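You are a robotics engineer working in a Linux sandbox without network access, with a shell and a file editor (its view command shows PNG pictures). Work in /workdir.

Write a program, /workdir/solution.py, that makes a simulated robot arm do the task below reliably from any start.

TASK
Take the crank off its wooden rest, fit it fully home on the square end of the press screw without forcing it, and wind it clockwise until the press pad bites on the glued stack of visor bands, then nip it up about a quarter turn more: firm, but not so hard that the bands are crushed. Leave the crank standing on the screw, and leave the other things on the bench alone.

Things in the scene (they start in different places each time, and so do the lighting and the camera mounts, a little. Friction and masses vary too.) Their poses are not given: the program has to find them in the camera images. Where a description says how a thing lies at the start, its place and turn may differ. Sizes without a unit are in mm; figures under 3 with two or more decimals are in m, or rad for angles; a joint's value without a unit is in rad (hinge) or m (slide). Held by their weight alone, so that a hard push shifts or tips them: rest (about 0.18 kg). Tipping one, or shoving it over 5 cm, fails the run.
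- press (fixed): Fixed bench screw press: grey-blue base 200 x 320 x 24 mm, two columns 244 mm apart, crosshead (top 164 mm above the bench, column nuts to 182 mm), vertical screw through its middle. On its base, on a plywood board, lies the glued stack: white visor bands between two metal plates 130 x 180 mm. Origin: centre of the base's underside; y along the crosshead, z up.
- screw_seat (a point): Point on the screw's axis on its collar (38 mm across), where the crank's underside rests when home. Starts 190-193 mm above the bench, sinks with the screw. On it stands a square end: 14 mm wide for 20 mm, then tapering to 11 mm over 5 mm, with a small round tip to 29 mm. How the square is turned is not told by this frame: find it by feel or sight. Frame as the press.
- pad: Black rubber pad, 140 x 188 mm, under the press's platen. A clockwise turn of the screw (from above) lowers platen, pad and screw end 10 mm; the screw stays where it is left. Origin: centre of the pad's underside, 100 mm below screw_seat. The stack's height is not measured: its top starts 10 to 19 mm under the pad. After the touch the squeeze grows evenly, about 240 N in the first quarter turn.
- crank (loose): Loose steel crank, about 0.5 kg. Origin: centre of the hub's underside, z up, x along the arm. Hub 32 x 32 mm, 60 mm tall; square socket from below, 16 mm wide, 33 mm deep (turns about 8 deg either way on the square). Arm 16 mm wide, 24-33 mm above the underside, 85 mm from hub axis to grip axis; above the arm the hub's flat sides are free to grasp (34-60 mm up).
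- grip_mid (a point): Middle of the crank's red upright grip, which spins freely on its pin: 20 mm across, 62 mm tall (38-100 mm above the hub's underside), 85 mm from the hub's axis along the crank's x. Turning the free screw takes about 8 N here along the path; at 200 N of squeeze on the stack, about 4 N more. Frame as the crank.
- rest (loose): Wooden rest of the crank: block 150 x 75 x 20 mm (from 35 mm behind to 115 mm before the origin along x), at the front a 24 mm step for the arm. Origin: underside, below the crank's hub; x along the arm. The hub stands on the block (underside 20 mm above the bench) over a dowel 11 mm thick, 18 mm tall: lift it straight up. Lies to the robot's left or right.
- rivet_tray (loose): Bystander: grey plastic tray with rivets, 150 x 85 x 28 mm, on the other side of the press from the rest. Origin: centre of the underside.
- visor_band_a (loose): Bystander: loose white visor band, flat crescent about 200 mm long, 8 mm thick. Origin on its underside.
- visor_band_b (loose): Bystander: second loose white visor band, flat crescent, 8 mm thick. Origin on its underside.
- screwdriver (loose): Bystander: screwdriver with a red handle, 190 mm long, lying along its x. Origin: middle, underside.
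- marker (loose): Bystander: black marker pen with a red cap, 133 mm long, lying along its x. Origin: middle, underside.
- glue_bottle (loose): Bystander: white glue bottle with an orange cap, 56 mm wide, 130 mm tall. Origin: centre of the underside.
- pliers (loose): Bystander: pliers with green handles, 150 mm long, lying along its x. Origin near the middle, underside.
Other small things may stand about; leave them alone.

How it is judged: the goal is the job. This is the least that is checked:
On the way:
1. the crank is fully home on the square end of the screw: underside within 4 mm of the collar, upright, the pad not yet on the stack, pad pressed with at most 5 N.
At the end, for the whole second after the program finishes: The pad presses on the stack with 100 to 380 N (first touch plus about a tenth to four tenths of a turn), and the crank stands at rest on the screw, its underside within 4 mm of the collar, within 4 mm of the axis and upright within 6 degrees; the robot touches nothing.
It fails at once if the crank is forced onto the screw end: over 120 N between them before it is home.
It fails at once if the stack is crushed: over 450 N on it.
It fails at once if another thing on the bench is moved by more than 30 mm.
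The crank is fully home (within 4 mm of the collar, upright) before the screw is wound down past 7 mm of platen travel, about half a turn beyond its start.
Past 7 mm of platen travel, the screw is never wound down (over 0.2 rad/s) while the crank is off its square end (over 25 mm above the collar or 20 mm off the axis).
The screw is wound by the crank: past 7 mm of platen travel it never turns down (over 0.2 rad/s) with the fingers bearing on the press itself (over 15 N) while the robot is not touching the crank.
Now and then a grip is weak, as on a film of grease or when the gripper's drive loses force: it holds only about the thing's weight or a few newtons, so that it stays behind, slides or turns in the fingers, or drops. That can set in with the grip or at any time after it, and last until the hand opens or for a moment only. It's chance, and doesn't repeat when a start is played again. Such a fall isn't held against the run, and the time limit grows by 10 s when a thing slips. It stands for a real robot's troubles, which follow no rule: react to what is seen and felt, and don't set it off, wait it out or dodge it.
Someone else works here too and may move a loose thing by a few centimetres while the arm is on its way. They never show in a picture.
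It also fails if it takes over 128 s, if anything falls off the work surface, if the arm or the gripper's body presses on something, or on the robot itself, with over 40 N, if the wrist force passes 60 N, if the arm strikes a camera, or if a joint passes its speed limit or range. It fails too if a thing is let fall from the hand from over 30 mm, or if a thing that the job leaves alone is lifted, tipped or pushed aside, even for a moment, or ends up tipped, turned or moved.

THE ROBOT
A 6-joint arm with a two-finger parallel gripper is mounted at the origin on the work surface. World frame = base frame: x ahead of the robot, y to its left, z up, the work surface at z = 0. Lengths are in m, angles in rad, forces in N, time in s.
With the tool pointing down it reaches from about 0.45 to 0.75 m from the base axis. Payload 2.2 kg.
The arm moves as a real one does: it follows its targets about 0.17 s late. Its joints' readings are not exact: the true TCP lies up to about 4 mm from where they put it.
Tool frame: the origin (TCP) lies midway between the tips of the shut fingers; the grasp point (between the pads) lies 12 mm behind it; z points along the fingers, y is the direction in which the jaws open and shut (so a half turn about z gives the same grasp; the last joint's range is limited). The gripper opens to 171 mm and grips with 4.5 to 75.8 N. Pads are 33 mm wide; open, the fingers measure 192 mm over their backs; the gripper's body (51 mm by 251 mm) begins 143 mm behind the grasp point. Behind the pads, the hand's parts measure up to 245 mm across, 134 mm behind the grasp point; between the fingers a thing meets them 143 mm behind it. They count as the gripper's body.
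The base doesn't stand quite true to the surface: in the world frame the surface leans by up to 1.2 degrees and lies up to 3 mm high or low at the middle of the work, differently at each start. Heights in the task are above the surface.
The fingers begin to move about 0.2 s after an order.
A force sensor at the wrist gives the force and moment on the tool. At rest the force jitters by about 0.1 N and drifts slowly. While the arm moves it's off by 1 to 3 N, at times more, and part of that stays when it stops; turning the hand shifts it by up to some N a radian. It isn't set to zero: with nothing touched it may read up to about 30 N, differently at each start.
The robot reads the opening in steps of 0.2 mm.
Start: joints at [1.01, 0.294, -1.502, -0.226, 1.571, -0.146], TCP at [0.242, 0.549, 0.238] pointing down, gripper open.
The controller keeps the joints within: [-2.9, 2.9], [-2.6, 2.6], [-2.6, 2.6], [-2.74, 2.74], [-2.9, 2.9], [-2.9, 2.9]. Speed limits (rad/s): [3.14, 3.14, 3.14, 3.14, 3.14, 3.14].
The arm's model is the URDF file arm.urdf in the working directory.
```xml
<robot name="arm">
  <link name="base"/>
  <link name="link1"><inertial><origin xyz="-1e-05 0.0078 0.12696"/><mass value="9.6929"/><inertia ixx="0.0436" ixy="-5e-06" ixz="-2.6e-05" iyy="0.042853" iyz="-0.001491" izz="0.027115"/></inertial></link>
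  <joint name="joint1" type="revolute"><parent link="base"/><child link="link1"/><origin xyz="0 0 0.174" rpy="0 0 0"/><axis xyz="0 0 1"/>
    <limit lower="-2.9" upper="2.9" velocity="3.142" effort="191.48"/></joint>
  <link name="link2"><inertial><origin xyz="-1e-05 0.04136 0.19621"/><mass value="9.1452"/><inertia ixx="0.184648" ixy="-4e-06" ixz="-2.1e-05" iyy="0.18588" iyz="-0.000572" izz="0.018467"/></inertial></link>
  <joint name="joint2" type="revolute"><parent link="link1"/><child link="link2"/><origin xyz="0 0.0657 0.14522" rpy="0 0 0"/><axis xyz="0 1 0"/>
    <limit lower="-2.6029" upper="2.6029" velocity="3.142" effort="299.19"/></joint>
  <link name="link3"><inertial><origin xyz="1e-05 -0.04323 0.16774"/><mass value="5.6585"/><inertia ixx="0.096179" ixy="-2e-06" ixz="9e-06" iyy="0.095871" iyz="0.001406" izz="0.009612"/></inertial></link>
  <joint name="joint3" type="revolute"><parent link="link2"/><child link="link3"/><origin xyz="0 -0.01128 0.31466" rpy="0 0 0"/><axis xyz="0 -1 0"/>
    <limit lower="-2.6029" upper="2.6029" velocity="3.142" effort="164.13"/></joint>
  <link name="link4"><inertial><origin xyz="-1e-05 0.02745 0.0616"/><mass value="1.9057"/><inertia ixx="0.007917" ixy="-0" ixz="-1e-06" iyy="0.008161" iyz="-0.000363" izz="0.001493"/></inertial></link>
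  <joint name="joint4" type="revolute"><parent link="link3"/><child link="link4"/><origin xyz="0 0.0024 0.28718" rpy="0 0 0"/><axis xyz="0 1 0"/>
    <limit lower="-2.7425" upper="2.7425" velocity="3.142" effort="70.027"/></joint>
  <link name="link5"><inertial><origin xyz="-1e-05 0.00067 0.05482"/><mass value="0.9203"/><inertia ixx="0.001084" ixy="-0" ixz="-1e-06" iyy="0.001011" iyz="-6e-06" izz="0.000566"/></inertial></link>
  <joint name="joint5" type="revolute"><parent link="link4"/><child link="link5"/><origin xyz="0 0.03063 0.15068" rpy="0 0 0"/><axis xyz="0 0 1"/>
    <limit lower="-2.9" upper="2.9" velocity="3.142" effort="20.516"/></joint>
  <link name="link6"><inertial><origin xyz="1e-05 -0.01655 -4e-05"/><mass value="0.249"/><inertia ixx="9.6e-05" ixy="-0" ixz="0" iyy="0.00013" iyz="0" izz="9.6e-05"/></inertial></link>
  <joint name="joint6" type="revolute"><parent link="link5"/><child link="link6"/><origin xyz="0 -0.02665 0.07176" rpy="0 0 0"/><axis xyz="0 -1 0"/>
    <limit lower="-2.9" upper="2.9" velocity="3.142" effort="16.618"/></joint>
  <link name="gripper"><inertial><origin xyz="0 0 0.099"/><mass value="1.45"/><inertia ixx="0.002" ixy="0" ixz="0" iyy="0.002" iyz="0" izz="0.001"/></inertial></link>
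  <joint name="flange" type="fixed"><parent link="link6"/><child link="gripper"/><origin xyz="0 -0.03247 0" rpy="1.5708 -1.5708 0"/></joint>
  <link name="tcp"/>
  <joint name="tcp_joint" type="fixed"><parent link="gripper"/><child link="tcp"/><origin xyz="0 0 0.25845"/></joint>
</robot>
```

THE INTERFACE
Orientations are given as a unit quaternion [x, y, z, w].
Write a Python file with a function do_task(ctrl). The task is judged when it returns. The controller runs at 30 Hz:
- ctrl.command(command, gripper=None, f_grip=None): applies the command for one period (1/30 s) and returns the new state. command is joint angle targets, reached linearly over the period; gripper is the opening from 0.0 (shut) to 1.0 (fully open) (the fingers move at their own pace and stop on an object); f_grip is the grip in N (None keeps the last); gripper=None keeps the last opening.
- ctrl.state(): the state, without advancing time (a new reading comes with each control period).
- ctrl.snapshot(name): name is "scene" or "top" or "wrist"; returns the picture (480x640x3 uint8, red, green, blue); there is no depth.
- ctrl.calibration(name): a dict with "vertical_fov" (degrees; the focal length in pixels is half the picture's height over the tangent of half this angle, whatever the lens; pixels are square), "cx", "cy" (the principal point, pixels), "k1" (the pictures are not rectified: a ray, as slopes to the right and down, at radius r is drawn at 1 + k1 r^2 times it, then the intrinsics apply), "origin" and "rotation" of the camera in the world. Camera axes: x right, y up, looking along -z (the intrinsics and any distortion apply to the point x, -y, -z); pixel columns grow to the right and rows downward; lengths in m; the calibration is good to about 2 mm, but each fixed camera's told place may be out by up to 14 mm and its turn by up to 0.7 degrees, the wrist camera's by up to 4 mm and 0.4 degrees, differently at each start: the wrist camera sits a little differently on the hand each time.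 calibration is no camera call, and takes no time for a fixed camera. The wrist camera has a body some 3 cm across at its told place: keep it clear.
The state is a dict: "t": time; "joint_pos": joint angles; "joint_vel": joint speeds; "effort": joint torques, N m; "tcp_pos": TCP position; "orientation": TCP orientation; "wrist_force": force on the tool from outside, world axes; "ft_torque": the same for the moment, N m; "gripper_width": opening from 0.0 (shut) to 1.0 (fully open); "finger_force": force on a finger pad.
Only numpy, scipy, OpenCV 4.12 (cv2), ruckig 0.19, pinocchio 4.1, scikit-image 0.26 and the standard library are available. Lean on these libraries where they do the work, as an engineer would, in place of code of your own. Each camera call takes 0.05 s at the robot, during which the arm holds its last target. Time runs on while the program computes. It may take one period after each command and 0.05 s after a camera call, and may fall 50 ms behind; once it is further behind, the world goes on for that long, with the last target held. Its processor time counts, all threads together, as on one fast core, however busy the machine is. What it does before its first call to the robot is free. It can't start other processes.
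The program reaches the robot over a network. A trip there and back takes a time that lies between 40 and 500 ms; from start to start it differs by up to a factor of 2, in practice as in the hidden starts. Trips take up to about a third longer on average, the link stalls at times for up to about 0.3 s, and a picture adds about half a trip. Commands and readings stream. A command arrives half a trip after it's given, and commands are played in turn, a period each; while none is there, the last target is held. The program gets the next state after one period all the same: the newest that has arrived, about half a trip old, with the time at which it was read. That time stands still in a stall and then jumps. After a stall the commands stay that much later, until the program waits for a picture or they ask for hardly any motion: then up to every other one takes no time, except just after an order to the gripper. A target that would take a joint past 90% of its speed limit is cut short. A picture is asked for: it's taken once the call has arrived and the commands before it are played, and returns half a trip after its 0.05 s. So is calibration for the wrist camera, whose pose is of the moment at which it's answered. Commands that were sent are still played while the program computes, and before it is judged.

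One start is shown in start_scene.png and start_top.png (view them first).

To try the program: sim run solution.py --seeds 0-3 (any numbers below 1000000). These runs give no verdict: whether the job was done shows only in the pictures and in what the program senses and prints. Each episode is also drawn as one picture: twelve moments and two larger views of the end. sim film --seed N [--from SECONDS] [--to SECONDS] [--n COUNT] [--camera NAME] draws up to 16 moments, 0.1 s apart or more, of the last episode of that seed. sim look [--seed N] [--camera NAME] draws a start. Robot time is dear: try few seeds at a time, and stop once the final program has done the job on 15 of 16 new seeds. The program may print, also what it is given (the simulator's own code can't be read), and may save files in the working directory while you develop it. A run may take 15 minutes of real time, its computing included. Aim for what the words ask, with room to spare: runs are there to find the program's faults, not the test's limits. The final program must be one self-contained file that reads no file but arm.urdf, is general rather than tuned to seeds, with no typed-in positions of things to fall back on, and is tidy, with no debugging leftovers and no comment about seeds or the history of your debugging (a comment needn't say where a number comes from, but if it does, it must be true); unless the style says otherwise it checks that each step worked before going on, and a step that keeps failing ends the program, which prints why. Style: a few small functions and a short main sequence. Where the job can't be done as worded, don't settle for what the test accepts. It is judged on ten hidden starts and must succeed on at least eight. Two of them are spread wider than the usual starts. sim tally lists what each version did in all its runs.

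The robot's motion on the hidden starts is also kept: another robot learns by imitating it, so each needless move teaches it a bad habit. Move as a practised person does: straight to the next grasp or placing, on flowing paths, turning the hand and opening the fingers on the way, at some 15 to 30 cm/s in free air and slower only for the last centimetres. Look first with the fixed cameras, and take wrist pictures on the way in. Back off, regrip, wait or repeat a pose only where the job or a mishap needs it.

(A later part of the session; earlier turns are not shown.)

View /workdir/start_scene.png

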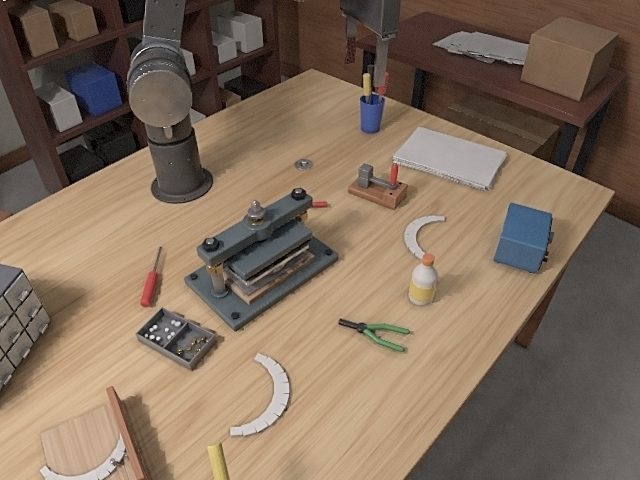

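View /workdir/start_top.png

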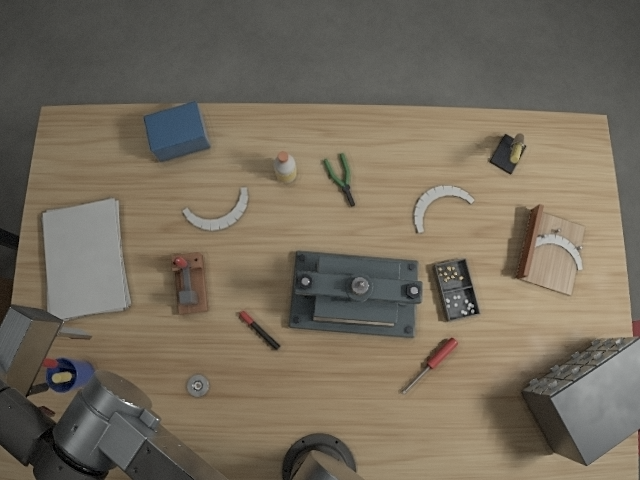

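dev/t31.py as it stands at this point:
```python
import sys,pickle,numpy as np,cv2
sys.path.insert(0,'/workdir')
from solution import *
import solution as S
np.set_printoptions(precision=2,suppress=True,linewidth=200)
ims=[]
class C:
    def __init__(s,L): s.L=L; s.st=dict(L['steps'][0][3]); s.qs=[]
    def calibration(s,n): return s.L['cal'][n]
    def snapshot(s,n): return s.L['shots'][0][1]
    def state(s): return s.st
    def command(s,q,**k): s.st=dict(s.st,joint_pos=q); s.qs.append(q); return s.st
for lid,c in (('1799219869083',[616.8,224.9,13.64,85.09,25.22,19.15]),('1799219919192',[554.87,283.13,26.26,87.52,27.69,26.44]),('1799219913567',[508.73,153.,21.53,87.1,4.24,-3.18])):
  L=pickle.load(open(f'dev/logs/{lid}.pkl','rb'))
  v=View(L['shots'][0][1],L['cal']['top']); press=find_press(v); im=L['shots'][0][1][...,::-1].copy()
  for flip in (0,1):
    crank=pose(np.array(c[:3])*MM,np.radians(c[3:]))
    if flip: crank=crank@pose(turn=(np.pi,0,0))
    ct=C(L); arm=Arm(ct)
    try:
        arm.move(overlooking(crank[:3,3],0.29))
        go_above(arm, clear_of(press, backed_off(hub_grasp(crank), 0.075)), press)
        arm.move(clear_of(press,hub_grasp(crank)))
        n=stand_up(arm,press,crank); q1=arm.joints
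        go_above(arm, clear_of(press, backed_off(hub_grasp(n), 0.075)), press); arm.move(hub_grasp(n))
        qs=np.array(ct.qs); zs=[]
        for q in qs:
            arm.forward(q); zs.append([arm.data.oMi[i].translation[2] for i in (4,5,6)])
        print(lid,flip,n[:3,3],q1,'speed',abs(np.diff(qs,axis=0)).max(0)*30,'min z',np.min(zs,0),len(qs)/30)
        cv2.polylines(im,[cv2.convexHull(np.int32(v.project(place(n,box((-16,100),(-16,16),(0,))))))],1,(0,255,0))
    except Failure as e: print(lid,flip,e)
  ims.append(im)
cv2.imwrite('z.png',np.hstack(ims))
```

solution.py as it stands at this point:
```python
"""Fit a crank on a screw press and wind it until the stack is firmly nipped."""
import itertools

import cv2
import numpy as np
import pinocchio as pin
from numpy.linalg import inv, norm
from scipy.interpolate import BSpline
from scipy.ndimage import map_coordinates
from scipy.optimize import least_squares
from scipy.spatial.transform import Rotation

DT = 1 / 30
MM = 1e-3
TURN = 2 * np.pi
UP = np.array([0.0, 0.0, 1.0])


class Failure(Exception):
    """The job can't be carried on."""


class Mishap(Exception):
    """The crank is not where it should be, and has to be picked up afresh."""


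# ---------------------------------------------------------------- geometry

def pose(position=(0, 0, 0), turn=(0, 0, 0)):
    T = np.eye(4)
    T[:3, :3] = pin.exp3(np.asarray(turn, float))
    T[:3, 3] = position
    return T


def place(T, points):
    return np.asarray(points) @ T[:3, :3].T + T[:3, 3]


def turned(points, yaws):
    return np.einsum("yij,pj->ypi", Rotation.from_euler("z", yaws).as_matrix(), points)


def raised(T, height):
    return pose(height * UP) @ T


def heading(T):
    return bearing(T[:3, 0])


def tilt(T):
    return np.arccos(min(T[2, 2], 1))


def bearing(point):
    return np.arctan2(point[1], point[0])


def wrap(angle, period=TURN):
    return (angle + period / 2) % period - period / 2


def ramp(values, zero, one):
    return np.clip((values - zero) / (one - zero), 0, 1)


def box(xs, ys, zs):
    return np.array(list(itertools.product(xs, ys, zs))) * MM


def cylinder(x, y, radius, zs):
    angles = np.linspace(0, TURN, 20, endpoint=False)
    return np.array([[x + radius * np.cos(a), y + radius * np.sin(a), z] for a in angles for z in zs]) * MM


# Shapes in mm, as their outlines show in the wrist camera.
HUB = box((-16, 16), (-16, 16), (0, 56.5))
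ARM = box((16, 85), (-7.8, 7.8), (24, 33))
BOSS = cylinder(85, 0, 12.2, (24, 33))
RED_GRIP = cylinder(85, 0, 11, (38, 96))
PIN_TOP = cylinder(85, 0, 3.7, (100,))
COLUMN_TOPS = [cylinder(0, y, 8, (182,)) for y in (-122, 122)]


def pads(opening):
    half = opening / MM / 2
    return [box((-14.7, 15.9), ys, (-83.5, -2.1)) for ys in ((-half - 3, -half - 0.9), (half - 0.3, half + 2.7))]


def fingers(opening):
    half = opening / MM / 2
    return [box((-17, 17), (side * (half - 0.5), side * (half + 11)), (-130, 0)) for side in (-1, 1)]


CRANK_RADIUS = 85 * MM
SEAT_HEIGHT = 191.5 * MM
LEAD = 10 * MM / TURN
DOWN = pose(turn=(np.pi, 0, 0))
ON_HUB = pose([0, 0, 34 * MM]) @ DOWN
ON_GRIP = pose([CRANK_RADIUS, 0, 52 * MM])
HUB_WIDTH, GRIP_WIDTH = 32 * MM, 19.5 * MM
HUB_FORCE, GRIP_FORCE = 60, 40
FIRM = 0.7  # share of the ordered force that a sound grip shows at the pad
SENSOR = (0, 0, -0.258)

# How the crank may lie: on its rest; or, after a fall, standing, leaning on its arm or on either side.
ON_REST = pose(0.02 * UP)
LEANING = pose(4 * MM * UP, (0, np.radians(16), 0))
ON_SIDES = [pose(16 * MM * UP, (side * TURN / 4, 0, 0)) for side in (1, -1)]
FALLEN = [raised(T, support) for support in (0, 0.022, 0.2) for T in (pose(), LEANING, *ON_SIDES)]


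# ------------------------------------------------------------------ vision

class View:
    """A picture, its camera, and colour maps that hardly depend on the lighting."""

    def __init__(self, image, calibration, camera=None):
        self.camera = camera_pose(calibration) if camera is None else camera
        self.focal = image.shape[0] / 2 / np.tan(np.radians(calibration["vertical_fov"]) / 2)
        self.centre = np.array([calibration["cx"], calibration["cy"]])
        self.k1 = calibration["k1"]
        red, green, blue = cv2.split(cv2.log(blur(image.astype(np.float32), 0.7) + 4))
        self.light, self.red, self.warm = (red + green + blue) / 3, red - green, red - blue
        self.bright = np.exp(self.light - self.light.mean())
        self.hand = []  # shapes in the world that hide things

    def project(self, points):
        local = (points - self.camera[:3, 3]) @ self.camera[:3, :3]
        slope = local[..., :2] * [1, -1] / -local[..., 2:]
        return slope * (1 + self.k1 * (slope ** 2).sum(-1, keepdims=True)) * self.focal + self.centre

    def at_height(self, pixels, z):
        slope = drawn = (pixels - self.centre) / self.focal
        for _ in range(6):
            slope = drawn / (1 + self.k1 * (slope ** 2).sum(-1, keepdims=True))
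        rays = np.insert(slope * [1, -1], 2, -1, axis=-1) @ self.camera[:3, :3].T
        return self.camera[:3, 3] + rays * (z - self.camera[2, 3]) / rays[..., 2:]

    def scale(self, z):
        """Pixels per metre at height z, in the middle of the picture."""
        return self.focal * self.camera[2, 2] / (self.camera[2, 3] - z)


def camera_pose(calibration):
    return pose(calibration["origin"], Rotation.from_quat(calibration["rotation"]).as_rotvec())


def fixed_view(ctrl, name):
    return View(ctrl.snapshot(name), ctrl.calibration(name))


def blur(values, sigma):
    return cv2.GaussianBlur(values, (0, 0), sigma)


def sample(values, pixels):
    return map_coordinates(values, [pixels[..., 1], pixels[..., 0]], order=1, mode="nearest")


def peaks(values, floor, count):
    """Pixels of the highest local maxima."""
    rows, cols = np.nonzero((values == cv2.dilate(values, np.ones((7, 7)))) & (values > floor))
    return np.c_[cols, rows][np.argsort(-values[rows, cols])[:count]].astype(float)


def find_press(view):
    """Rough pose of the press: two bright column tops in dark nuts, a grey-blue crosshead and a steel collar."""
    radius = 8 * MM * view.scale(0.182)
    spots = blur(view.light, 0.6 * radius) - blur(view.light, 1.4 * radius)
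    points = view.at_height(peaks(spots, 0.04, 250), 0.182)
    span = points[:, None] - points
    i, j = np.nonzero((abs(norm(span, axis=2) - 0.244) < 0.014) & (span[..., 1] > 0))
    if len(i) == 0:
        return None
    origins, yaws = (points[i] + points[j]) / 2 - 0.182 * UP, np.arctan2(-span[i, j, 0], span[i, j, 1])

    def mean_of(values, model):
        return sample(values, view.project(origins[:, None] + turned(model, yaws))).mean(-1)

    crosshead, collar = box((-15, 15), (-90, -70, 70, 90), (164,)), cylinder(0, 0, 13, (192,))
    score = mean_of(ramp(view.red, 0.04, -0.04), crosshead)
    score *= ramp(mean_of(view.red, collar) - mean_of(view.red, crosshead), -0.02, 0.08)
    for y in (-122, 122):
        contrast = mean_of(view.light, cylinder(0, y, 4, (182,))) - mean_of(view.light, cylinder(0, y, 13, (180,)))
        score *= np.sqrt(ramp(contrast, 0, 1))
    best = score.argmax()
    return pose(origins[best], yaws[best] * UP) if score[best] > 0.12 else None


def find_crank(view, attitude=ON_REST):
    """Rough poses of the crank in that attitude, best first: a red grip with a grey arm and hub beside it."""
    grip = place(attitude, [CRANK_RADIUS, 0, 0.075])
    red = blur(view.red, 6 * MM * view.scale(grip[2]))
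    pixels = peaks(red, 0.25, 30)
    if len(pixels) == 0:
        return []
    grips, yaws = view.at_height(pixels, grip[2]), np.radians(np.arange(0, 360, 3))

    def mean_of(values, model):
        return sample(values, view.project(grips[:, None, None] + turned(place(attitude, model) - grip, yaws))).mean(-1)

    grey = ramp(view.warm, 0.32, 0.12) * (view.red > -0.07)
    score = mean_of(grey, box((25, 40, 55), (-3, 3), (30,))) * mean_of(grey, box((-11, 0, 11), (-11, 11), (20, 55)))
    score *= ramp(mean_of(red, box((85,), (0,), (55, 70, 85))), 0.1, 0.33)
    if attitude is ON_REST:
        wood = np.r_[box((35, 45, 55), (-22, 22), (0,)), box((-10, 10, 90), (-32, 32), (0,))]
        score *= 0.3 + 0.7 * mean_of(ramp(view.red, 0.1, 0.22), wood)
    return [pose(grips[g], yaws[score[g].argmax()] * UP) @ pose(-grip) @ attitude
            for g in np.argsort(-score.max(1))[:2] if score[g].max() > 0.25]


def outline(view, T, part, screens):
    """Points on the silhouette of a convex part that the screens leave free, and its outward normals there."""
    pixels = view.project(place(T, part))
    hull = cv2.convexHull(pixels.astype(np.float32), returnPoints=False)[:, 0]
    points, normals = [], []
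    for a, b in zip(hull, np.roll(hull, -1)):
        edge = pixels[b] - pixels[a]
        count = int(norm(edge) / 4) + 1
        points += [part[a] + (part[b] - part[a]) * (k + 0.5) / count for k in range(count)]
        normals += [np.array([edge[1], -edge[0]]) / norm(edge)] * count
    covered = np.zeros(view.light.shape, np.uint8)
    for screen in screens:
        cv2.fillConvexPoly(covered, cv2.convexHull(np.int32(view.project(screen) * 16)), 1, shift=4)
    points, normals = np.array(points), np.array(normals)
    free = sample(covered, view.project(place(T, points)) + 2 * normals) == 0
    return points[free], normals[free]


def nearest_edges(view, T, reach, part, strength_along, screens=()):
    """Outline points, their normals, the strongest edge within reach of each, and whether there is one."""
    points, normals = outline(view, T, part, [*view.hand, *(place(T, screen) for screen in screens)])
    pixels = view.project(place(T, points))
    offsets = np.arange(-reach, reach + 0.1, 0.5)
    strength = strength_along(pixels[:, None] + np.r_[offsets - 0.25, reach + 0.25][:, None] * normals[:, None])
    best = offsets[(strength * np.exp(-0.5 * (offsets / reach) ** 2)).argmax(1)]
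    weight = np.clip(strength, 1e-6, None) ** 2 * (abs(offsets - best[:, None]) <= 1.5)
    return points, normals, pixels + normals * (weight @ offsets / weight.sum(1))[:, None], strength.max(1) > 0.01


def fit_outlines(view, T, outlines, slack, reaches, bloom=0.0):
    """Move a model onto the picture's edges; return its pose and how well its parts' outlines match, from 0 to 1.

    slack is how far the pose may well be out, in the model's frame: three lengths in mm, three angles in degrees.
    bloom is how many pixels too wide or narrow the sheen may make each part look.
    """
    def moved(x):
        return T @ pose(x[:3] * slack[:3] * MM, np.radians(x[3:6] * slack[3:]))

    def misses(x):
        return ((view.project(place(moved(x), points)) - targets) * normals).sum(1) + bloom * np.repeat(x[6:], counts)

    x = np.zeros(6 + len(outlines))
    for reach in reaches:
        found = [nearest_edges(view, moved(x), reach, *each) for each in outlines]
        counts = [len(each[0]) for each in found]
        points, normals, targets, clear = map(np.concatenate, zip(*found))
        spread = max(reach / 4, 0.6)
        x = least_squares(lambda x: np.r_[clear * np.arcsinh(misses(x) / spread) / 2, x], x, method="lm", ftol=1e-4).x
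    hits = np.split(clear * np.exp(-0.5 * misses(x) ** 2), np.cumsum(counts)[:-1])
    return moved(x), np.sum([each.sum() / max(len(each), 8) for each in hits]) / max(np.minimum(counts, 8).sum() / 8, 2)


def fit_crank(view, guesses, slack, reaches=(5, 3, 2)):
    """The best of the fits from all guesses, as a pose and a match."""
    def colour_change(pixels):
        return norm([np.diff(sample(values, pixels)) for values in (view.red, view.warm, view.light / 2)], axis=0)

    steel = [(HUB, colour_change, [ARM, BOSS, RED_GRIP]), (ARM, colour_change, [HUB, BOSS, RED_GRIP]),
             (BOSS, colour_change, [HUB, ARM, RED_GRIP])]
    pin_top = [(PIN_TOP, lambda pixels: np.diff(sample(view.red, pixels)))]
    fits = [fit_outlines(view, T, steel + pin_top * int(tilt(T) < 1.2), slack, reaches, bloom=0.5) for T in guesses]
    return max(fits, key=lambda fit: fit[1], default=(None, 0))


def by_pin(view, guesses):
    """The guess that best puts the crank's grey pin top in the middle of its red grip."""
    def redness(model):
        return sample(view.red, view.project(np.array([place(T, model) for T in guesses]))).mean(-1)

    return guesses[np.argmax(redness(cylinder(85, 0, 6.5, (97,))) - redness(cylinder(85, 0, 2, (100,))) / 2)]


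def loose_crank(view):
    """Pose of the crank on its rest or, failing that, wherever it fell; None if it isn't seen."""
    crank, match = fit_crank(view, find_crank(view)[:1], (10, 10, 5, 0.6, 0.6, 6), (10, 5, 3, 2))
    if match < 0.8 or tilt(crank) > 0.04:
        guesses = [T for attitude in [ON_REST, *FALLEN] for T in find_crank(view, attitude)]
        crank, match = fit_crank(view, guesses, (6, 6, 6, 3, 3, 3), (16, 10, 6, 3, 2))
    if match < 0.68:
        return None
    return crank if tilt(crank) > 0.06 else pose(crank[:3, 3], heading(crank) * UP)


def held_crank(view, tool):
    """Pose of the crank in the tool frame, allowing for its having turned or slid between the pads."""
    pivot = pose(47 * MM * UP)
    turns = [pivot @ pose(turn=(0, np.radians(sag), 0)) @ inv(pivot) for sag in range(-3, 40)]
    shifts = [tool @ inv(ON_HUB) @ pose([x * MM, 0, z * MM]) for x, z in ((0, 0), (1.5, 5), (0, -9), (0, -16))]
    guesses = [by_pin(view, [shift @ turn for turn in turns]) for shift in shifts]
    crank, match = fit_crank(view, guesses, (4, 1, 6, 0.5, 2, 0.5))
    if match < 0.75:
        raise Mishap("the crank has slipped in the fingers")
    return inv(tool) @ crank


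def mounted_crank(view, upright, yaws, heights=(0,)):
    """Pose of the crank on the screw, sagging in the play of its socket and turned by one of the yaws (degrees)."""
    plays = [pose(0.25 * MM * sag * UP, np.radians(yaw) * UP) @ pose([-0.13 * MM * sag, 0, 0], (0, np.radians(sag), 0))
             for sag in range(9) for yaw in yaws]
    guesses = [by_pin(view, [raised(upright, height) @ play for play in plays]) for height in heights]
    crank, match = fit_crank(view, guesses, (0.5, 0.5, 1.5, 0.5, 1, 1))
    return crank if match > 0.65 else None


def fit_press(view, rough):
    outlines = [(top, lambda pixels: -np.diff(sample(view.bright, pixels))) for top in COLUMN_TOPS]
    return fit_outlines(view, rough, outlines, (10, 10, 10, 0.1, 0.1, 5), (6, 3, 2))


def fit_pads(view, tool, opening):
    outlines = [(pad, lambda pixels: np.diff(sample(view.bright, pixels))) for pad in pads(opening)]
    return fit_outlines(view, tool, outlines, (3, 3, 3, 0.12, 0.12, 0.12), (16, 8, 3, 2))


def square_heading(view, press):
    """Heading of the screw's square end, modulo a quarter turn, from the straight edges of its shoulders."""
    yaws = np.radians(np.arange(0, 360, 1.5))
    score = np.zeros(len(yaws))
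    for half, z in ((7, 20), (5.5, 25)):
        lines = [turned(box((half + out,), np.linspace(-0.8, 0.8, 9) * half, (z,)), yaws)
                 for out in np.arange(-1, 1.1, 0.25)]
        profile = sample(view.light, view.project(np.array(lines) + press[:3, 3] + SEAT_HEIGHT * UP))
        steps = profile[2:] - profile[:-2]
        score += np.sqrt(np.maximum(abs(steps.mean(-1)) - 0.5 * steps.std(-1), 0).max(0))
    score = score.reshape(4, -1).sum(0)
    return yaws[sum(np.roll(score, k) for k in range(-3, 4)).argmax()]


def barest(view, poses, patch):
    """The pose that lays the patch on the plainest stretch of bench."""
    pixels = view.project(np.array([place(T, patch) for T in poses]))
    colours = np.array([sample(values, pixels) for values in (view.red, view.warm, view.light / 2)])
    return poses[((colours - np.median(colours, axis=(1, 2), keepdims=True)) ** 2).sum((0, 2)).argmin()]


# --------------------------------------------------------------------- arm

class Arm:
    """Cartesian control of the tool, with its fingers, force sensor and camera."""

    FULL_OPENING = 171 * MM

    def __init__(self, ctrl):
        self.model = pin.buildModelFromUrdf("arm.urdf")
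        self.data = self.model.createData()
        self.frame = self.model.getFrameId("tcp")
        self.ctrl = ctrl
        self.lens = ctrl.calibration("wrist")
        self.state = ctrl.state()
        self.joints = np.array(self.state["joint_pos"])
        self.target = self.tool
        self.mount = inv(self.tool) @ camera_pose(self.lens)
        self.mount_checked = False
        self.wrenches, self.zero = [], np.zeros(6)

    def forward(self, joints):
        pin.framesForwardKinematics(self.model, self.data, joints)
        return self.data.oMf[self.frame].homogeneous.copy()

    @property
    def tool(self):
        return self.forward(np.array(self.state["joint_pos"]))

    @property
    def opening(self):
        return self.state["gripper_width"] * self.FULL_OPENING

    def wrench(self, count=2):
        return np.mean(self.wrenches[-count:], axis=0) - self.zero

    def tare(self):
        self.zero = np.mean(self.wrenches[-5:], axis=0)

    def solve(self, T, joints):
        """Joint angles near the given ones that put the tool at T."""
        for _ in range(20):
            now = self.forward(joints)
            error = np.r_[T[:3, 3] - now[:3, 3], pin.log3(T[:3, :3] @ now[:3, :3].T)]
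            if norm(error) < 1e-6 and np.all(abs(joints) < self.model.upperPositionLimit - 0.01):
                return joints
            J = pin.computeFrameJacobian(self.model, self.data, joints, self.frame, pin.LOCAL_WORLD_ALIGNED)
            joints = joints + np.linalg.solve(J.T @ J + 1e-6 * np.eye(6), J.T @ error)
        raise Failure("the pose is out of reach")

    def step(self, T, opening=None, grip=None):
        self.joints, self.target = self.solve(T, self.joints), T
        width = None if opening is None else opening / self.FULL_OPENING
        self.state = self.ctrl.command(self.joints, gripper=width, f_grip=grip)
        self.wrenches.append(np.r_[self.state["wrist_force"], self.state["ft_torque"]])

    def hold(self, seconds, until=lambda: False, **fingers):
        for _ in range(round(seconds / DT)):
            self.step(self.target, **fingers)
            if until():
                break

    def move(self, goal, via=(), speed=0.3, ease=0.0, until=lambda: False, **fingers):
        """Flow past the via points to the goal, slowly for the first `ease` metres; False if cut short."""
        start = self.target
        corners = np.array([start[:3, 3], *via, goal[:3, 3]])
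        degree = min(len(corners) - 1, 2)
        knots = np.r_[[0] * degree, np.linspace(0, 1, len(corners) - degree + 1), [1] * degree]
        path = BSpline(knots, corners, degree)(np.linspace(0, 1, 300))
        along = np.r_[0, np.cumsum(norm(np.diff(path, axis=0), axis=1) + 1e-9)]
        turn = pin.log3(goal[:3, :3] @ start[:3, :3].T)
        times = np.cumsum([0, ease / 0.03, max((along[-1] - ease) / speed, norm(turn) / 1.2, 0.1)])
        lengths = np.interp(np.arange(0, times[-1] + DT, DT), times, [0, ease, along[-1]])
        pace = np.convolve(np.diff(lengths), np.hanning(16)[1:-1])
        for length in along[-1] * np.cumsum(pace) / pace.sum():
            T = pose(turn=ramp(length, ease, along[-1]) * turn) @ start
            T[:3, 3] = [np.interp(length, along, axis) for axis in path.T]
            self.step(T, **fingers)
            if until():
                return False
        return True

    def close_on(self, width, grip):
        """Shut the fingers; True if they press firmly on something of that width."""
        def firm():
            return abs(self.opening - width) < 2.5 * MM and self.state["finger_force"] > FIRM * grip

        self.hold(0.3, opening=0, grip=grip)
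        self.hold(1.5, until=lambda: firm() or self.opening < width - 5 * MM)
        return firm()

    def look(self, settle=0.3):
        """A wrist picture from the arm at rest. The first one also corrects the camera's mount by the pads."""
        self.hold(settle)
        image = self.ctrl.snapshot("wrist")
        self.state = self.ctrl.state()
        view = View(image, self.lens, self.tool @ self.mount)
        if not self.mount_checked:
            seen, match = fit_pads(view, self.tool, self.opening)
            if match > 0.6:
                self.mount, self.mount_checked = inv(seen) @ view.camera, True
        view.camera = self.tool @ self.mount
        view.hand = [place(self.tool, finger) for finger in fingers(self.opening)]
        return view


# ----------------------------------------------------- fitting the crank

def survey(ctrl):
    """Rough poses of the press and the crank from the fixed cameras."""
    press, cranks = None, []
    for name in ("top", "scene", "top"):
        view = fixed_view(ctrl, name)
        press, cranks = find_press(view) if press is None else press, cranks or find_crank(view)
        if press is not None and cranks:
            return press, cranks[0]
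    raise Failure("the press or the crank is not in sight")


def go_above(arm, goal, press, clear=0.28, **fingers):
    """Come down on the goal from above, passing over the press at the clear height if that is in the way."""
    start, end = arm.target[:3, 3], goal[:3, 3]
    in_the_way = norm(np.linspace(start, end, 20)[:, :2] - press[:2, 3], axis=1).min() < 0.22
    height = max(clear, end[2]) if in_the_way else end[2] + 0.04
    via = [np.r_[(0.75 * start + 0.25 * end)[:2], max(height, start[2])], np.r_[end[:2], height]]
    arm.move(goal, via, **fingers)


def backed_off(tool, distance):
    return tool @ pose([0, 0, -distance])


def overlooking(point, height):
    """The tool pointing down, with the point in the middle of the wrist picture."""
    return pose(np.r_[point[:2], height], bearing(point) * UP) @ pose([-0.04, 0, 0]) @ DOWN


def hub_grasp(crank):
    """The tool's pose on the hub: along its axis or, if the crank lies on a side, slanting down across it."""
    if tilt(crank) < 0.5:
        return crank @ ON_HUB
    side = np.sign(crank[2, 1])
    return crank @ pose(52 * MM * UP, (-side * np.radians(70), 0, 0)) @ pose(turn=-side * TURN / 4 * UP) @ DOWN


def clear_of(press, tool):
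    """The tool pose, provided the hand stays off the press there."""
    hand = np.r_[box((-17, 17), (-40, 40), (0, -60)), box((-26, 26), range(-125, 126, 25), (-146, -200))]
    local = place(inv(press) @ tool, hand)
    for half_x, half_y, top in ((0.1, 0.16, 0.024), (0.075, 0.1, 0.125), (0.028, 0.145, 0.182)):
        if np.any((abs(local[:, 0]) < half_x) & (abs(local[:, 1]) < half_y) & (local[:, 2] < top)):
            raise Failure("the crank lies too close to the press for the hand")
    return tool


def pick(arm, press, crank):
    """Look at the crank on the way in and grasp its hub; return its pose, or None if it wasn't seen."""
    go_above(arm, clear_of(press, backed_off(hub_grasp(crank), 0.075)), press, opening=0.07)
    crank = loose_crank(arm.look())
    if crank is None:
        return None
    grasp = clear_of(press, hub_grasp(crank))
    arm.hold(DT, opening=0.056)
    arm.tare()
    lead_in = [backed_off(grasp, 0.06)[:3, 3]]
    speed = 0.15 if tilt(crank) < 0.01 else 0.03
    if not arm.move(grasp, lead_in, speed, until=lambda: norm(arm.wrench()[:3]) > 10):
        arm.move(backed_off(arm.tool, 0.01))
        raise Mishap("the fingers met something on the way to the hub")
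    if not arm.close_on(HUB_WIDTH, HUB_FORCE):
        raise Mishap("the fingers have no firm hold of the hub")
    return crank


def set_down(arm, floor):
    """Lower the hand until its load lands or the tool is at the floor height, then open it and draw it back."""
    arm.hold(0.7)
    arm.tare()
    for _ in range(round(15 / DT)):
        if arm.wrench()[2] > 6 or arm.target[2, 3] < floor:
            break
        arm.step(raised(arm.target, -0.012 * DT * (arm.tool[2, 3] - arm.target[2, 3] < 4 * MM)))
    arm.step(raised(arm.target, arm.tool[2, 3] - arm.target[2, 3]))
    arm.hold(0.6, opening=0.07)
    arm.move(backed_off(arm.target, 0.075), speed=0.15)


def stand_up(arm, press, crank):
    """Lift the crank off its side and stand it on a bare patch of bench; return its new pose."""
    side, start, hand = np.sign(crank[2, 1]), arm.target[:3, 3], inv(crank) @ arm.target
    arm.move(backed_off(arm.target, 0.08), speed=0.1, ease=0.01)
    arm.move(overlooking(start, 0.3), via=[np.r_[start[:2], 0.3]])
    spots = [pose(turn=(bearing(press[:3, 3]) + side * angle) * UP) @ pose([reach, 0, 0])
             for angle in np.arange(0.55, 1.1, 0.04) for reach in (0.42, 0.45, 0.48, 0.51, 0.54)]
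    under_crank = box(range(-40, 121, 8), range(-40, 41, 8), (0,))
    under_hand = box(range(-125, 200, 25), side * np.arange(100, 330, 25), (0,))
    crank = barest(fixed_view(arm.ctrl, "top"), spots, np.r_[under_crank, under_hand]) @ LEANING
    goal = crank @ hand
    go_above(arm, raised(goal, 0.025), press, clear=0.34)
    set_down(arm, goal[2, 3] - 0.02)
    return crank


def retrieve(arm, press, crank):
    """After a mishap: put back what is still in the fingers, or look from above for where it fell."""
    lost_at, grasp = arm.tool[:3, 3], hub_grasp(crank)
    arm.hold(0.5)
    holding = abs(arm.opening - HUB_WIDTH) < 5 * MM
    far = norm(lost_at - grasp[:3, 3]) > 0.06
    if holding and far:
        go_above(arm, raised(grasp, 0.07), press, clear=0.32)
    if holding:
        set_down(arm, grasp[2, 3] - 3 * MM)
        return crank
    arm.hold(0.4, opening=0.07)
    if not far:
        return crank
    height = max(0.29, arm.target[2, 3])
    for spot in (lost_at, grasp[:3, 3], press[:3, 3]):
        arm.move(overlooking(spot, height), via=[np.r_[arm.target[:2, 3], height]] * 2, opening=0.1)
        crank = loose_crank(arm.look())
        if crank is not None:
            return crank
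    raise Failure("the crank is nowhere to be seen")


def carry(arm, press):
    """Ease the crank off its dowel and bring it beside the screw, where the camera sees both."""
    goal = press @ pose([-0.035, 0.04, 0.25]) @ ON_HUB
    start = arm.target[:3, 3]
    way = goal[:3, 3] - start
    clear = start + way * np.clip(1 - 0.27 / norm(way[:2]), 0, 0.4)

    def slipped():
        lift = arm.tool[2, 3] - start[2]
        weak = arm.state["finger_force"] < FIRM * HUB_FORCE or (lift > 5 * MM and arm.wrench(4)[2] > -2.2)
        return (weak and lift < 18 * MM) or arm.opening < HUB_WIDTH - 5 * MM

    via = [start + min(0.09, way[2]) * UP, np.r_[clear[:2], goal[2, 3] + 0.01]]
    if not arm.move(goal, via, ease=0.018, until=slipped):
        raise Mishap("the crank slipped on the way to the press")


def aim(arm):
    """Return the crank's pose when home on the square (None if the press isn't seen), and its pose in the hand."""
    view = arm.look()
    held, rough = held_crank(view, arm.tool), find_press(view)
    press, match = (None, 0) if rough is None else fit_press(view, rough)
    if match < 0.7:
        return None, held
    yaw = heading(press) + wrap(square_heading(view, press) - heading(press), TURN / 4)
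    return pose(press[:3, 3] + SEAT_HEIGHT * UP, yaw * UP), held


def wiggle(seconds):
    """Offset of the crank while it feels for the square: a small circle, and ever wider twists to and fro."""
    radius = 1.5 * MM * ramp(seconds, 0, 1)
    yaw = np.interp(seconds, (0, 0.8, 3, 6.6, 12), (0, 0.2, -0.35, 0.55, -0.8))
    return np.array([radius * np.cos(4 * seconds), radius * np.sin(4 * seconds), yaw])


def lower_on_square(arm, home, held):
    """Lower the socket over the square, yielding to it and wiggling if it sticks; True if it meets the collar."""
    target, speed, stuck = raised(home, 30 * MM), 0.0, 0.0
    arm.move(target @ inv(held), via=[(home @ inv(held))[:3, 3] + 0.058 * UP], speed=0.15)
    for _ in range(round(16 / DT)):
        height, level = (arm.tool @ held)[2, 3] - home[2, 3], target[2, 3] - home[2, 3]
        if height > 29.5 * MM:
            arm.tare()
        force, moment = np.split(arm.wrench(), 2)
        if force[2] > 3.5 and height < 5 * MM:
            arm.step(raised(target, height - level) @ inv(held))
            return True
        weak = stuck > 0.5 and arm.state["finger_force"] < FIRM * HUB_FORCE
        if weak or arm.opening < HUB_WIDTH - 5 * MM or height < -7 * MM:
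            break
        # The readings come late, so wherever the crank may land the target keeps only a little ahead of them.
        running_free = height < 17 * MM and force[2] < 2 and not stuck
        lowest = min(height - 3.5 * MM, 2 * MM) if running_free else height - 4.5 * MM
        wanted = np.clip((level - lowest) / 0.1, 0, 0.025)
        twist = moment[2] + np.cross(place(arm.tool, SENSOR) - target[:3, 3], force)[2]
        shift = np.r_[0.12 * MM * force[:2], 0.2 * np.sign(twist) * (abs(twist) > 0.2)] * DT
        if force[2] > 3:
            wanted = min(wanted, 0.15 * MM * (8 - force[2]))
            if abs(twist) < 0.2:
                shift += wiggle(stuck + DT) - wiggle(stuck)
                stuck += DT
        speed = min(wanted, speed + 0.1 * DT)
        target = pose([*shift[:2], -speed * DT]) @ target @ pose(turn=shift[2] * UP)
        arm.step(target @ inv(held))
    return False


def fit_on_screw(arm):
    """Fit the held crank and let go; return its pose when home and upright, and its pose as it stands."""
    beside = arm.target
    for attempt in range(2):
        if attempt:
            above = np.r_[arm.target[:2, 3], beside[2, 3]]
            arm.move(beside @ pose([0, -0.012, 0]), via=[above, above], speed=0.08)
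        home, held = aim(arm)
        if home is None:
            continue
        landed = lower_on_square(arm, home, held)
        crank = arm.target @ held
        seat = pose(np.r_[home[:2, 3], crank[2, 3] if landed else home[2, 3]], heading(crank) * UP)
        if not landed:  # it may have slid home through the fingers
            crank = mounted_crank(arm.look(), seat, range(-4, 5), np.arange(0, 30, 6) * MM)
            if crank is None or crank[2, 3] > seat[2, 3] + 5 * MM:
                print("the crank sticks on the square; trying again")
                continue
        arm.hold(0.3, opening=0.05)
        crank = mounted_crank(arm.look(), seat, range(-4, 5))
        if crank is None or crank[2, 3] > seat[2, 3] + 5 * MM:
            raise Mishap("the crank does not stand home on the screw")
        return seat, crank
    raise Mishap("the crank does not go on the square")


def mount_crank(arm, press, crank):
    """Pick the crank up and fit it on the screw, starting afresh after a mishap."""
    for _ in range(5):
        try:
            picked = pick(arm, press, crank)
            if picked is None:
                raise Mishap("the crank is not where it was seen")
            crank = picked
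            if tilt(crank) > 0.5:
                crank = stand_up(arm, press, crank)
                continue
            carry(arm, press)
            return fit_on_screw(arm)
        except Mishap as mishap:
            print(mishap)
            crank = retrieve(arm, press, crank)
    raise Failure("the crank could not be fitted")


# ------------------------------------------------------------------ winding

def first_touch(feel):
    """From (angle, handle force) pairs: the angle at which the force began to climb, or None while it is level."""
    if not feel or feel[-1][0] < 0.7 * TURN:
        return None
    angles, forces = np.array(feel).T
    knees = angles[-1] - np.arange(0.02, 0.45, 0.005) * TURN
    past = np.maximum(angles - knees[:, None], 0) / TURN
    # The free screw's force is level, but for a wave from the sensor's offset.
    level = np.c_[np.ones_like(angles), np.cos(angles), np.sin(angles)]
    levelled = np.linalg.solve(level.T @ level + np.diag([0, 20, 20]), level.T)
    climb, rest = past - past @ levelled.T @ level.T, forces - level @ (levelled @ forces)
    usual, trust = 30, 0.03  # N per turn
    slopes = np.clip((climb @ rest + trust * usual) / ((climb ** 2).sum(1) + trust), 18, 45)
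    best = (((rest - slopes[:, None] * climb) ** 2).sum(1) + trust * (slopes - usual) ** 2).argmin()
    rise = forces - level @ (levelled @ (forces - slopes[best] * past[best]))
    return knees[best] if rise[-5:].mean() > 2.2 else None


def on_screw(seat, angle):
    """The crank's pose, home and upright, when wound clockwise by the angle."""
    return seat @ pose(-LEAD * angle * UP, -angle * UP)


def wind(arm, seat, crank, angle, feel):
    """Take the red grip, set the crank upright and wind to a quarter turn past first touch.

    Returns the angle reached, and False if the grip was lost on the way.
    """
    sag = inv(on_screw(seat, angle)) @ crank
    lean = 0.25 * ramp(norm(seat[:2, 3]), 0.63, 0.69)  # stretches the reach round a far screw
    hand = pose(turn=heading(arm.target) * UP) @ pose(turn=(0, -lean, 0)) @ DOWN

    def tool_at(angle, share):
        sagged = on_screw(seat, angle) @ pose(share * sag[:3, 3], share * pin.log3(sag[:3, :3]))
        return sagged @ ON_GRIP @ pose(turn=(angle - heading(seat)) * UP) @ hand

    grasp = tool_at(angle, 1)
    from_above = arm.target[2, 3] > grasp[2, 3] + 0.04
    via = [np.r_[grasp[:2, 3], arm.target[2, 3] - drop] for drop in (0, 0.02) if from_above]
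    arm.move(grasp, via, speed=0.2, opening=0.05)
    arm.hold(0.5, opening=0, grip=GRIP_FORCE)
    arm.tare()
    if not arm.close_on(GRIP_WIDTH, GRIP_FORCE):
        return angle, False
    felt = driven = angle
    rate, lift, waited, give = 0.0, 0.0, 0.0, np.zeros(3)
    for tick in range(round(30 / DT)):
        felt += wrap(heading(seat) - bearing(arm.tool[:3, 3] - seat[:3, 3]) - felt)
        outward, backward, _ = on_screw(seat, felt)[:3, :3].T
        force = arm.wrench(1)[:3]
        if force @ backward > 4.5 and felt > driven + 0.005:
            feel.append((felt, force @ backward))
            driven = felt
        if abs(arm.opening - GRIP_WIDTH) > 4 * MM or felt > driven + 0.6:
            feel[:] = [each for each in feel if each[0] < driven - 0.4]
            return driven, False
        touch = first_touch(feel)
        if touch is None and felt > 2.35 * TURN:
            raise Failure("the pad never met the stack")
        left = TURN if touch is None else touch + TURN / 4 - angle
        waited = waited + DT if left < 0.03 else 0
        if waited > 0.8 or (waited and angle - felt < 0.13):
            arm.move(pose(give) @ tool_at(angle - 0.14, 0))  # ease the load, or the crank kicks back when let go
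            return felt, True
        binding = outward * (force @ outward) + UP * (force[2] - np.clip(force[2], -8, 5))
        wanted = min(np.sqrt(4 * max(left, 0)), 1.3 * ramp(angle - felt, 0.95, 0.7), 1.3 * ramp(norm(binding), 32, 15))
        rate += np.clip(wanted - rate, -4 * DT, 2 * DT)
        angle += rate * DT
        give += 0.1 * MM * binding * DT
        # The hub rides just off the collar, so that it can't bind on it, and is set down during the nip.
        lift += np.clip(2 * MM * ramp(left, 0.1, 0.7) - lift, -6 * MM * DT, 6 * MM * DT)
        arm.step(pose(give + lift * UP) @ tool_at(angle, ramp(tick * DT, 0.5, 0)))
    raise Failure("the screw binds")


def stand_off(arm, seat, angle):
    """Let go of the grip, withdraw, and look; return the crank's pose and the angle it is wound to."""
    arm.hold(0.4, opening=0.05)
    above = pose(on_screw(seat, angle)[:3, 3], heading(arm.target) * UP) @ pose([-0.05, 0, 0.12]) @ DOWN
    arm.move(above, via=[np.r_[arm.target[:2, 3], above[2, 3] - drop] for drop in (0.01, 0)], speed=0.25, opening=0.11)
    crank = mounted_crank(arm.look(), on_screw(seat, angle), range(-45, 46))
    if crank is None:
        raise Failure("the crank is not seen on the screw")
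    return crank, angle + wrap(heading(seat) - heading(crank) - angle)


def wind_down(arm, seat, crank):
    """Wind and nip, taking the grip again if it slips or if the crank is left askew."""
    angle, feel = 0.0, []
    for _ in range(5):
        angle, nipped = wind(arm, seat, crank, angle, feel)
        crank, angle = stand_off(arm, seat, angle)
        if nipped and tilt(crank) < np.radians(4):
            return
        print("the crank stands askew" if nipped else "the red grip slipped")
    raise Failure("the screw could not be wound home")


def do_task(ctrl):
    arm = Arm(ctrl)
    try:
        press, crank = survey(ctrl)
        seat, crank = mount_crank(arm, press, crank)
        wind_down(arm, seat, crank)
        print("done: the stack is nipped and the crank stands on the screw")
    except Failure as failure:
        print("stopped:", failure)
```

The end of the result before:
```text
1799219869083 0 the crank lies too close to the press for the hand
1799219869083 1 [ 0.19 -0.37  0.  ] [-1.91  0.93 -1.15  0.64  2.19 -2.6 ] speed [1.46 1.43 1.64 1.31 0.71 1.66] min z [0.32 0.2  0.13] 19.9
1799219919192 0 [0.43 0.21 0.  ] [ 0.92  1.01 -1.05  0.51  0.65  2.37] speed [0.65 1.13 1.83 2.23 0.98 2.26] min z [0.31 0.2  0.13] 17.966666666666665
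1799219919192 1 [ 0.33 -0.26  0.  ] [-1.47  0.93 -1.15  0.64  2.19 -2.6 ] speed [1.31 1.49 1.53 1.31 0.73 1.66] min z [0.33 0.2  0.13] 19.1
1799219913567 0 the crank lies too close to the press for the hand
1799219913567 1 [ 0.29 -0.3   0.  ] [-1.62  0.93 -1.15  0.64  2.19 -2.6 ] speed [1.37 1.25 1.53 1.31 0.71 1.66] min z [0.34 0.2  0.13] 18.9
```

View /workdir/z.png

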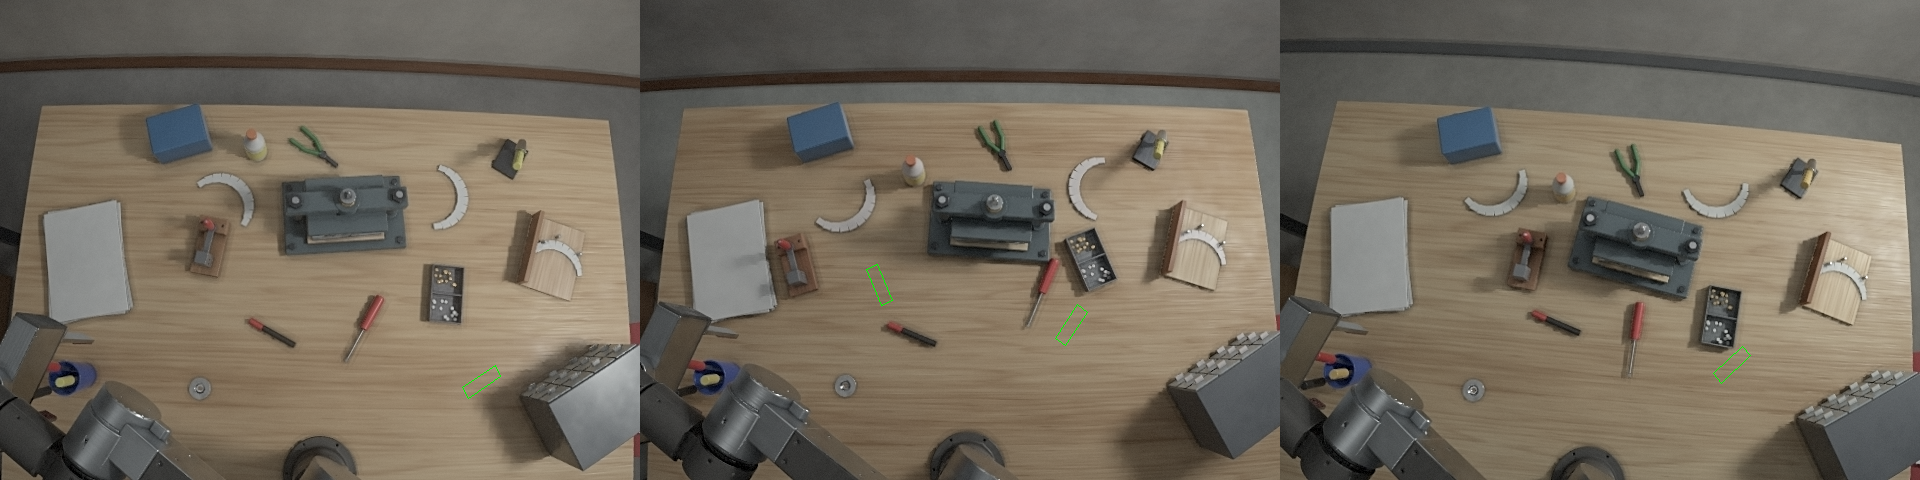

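```bash
cd /workdir && python - <<'E'
s=open('solution.py').read()
def rep(a,b):
    global s
    assert s.count(a)==1,(s.count(a),a)
    s=s.replace(a,b)
rep('''ON_SIDES = [pose(16 * MM * UP, (side * TURN / 4, 0, 0)) for side in (1, -1)]
FALLEN = [raised(T, support) for support in (0, 0.022, 0.2) for T in (pose(), LEANING, *ON_SIDES)]
''','''ON_SIDE = {side: pose([0, side * 40 * MM, 16 * MM], (side * TURN / 4, 0, 0)) for side in (1, -1)}
FALLEN = [raised(T, support) for support in (0, 0.022, 0.2) for T in (pose(), LEANING, *ON_SIDE.values())]
''')
a=s.index('def hub_grasp'); b=s.index('def pick')
s=s[:a]+'''def hub_grasp(crank, slant=0.0):
    """The tool's pose on the hub: along its axis or, if the crank lies on a side, across it at the slant."""
    if tilt(crank) < 0.5:
        return crank @ ON_HUB
    side = np.sign(crank[2, 1])
    across = pose([0, side * 2 * MM, (37 + 16 * np.cos(slant)) * MM], (side * (slant - TURN / 4), 0, 0))
    return crank @ across @ pose(turn=-side * TURN / 4 * UP) @ DOWN


def hits(press, tool):
    """Whether the hand would strike the press's base, platen or crosshead."""
    hand = np.r_[box((-17, 17), (-40, 40), (0, -60)), box((-26, 26), range(-125, 126, 25), (-146, -200))]
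    x, y, z = abs(place(inv(press) @ tool, hand).T) / MM
    return np.any((x < 100) & (y < 160) & (z < 24) | (x < 75) & (y < 100) & (z < 125) | (x < 28) & (y < 145) & (z < 182))


'''+s[b:]
rep('''    go_above(arm, clear_of(press, backed_off(hub_grasp(crank), 0.075)), press, opening=0.07)
''','''    go_above(arm, backed_off(hub_grasp(crank), 0.075), press, opening=0.07)
''')
rep('''    grasp = clear_of(press, hub_grasp(crank))
''','''    grasp = hub_grasp(crank)
    if hits(press, grasp):
        raise Failure("the crank lies too close to the press for the hand")
''')
rep('''def set_down(arm, floor):
    """Lower the hand until its load lands or the tool is at the floor height, then open it and draw it back."""''','''def set_down(arm, floor):
    """Lower the hand until its load lands or the tool is at the floor height, then open it."""''')
rep('''    arm.hold(0.6, opening=0.07)
    arm.move(backed_off(arm.target, 0.075), speed=0.15)
''','''    arm.hold(0.6, opening=0.06)
''')
rep('''        set_down(arm, grasp[2, 3] - 3 * MM)
''','''        set_down(arm, grasp[2, 3] - 3 * MM)
        arm.move(backed_off(arm.target, 0.075), speed=0.15)
''')
a=s.index('def stand_up'); b=s.index('def retrieve')
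s=s[:a]+'''def bare_spot(arm, press):
    """A bare patch of bench before the press, with room for the hand to lean either way."""
    spots = [pose(turn=angle * UP) @ pose([reach, 0, 0])
             for angle in np.arange(-0.7, 0.71, 0.04) for reach in (0.36, 0.39, 0.42, 0.45, 0.48)]
    roomy = [spot for spot in spots if not any(hits(press, hub_grasp(spot @ T, 0.9)) for T in ON_SIDE.values())]
    return barest(fixed_view(arm.ctrl, "top"), roomy, box(range(-48, 113, 8), range(-64, 65, 8), (0,)))


def stand_up(arm, press, crank):
    """Lay the grasped crank on a bare spot, shift the grasp round its hub and stand it up; return its new pose."""
    side, start = np.sign(crank[2, 1]), arm.target[:3, 3]
    arm.move(overlooking(start, 0.3), via=[start + 0.2 * UP], ease=0.01)
    spot = bare_spot(arm, press)
    lying, standing = spot @ ON_SIDE[side], spot @ LEANING
    go_above(arm, raised(hub_grasp(lying), 0.025), press)
    set_down(arm, -0.01)
    lying = raised(lying, arm.target[2, 3] - hub_grasp(lying)[2, 3])
    arm.move(hub_grasp(lying, TURN / 8))
    if arm.close_on(HUB_WIDTH, HUB_FORCE):
        goal = raised(standing @ inv(lying) @ arm.target, 0.025)
        arm.move(goal, via=[arm.target[:3, 3] + 0.06 * UP, goal[:3, 3] + 0.02 * UP], ease=0.01)
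        set_down(arm, goal[2, 3] - 0.05)
    arm.move(backed_off(arm.target, 0.075), speed=0.15, opening=0.06)
    return standing


'''+s[b:]
open('solution.py','w').write(s)
t=open('dev/t31.py').read()
t=t.replace("clear_of(press, backed_off(hub_grasp(crank), 0.075))","backed_off(hub_grasp(crank), 0.075)").replace("arm.move(clear_of(press,hub_grasp(crank)))","arm.move(hub_grasp(crank)); print('hits',hits(press,hub_grasp(crank)))").replace("clear_of(press, backed_off(hub_grasp(n), 0.075))","backed_off(hub_grasp(n), 0.075)")
t=t.replace("ims=[]","ims=[]\nArm.close_on=lambda *a:True\nS.set_down=lambda arm,f: arm.move(raised(arm.target,-0.025))")
open('dev/t31.py','w').write(t)
E
python dev/t31.py
```

View /workdir/z.png

```text
hits False
1799219869083 0 the pose is out of reach
hits False
1799219869083 1 the pose is out of reach
hits False
1799219919192 0 the pose is out of reach
hits False
1799219919192 1 the pose is out of reach
hits True
1799219913567 0 [0.33 0.26 0.  ] [ 1.01  0.49 -1.67 -0.04  0.93  2.  ] speed [0.84 1.11 0.88 1.57 1.09 1.61] min z [0.34 0.28 0.22] 16.533333333333335
hits False
1799219913567 1 [0.33 0.26 0.  ] [ 0.01  0.5  -1.55  0.23  2.03 -2.28] speed [0.86 0.79 0.96 1.29 1.19 1.6 ] min z [0.31 0.26 0.22] 15.833333333333334
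```

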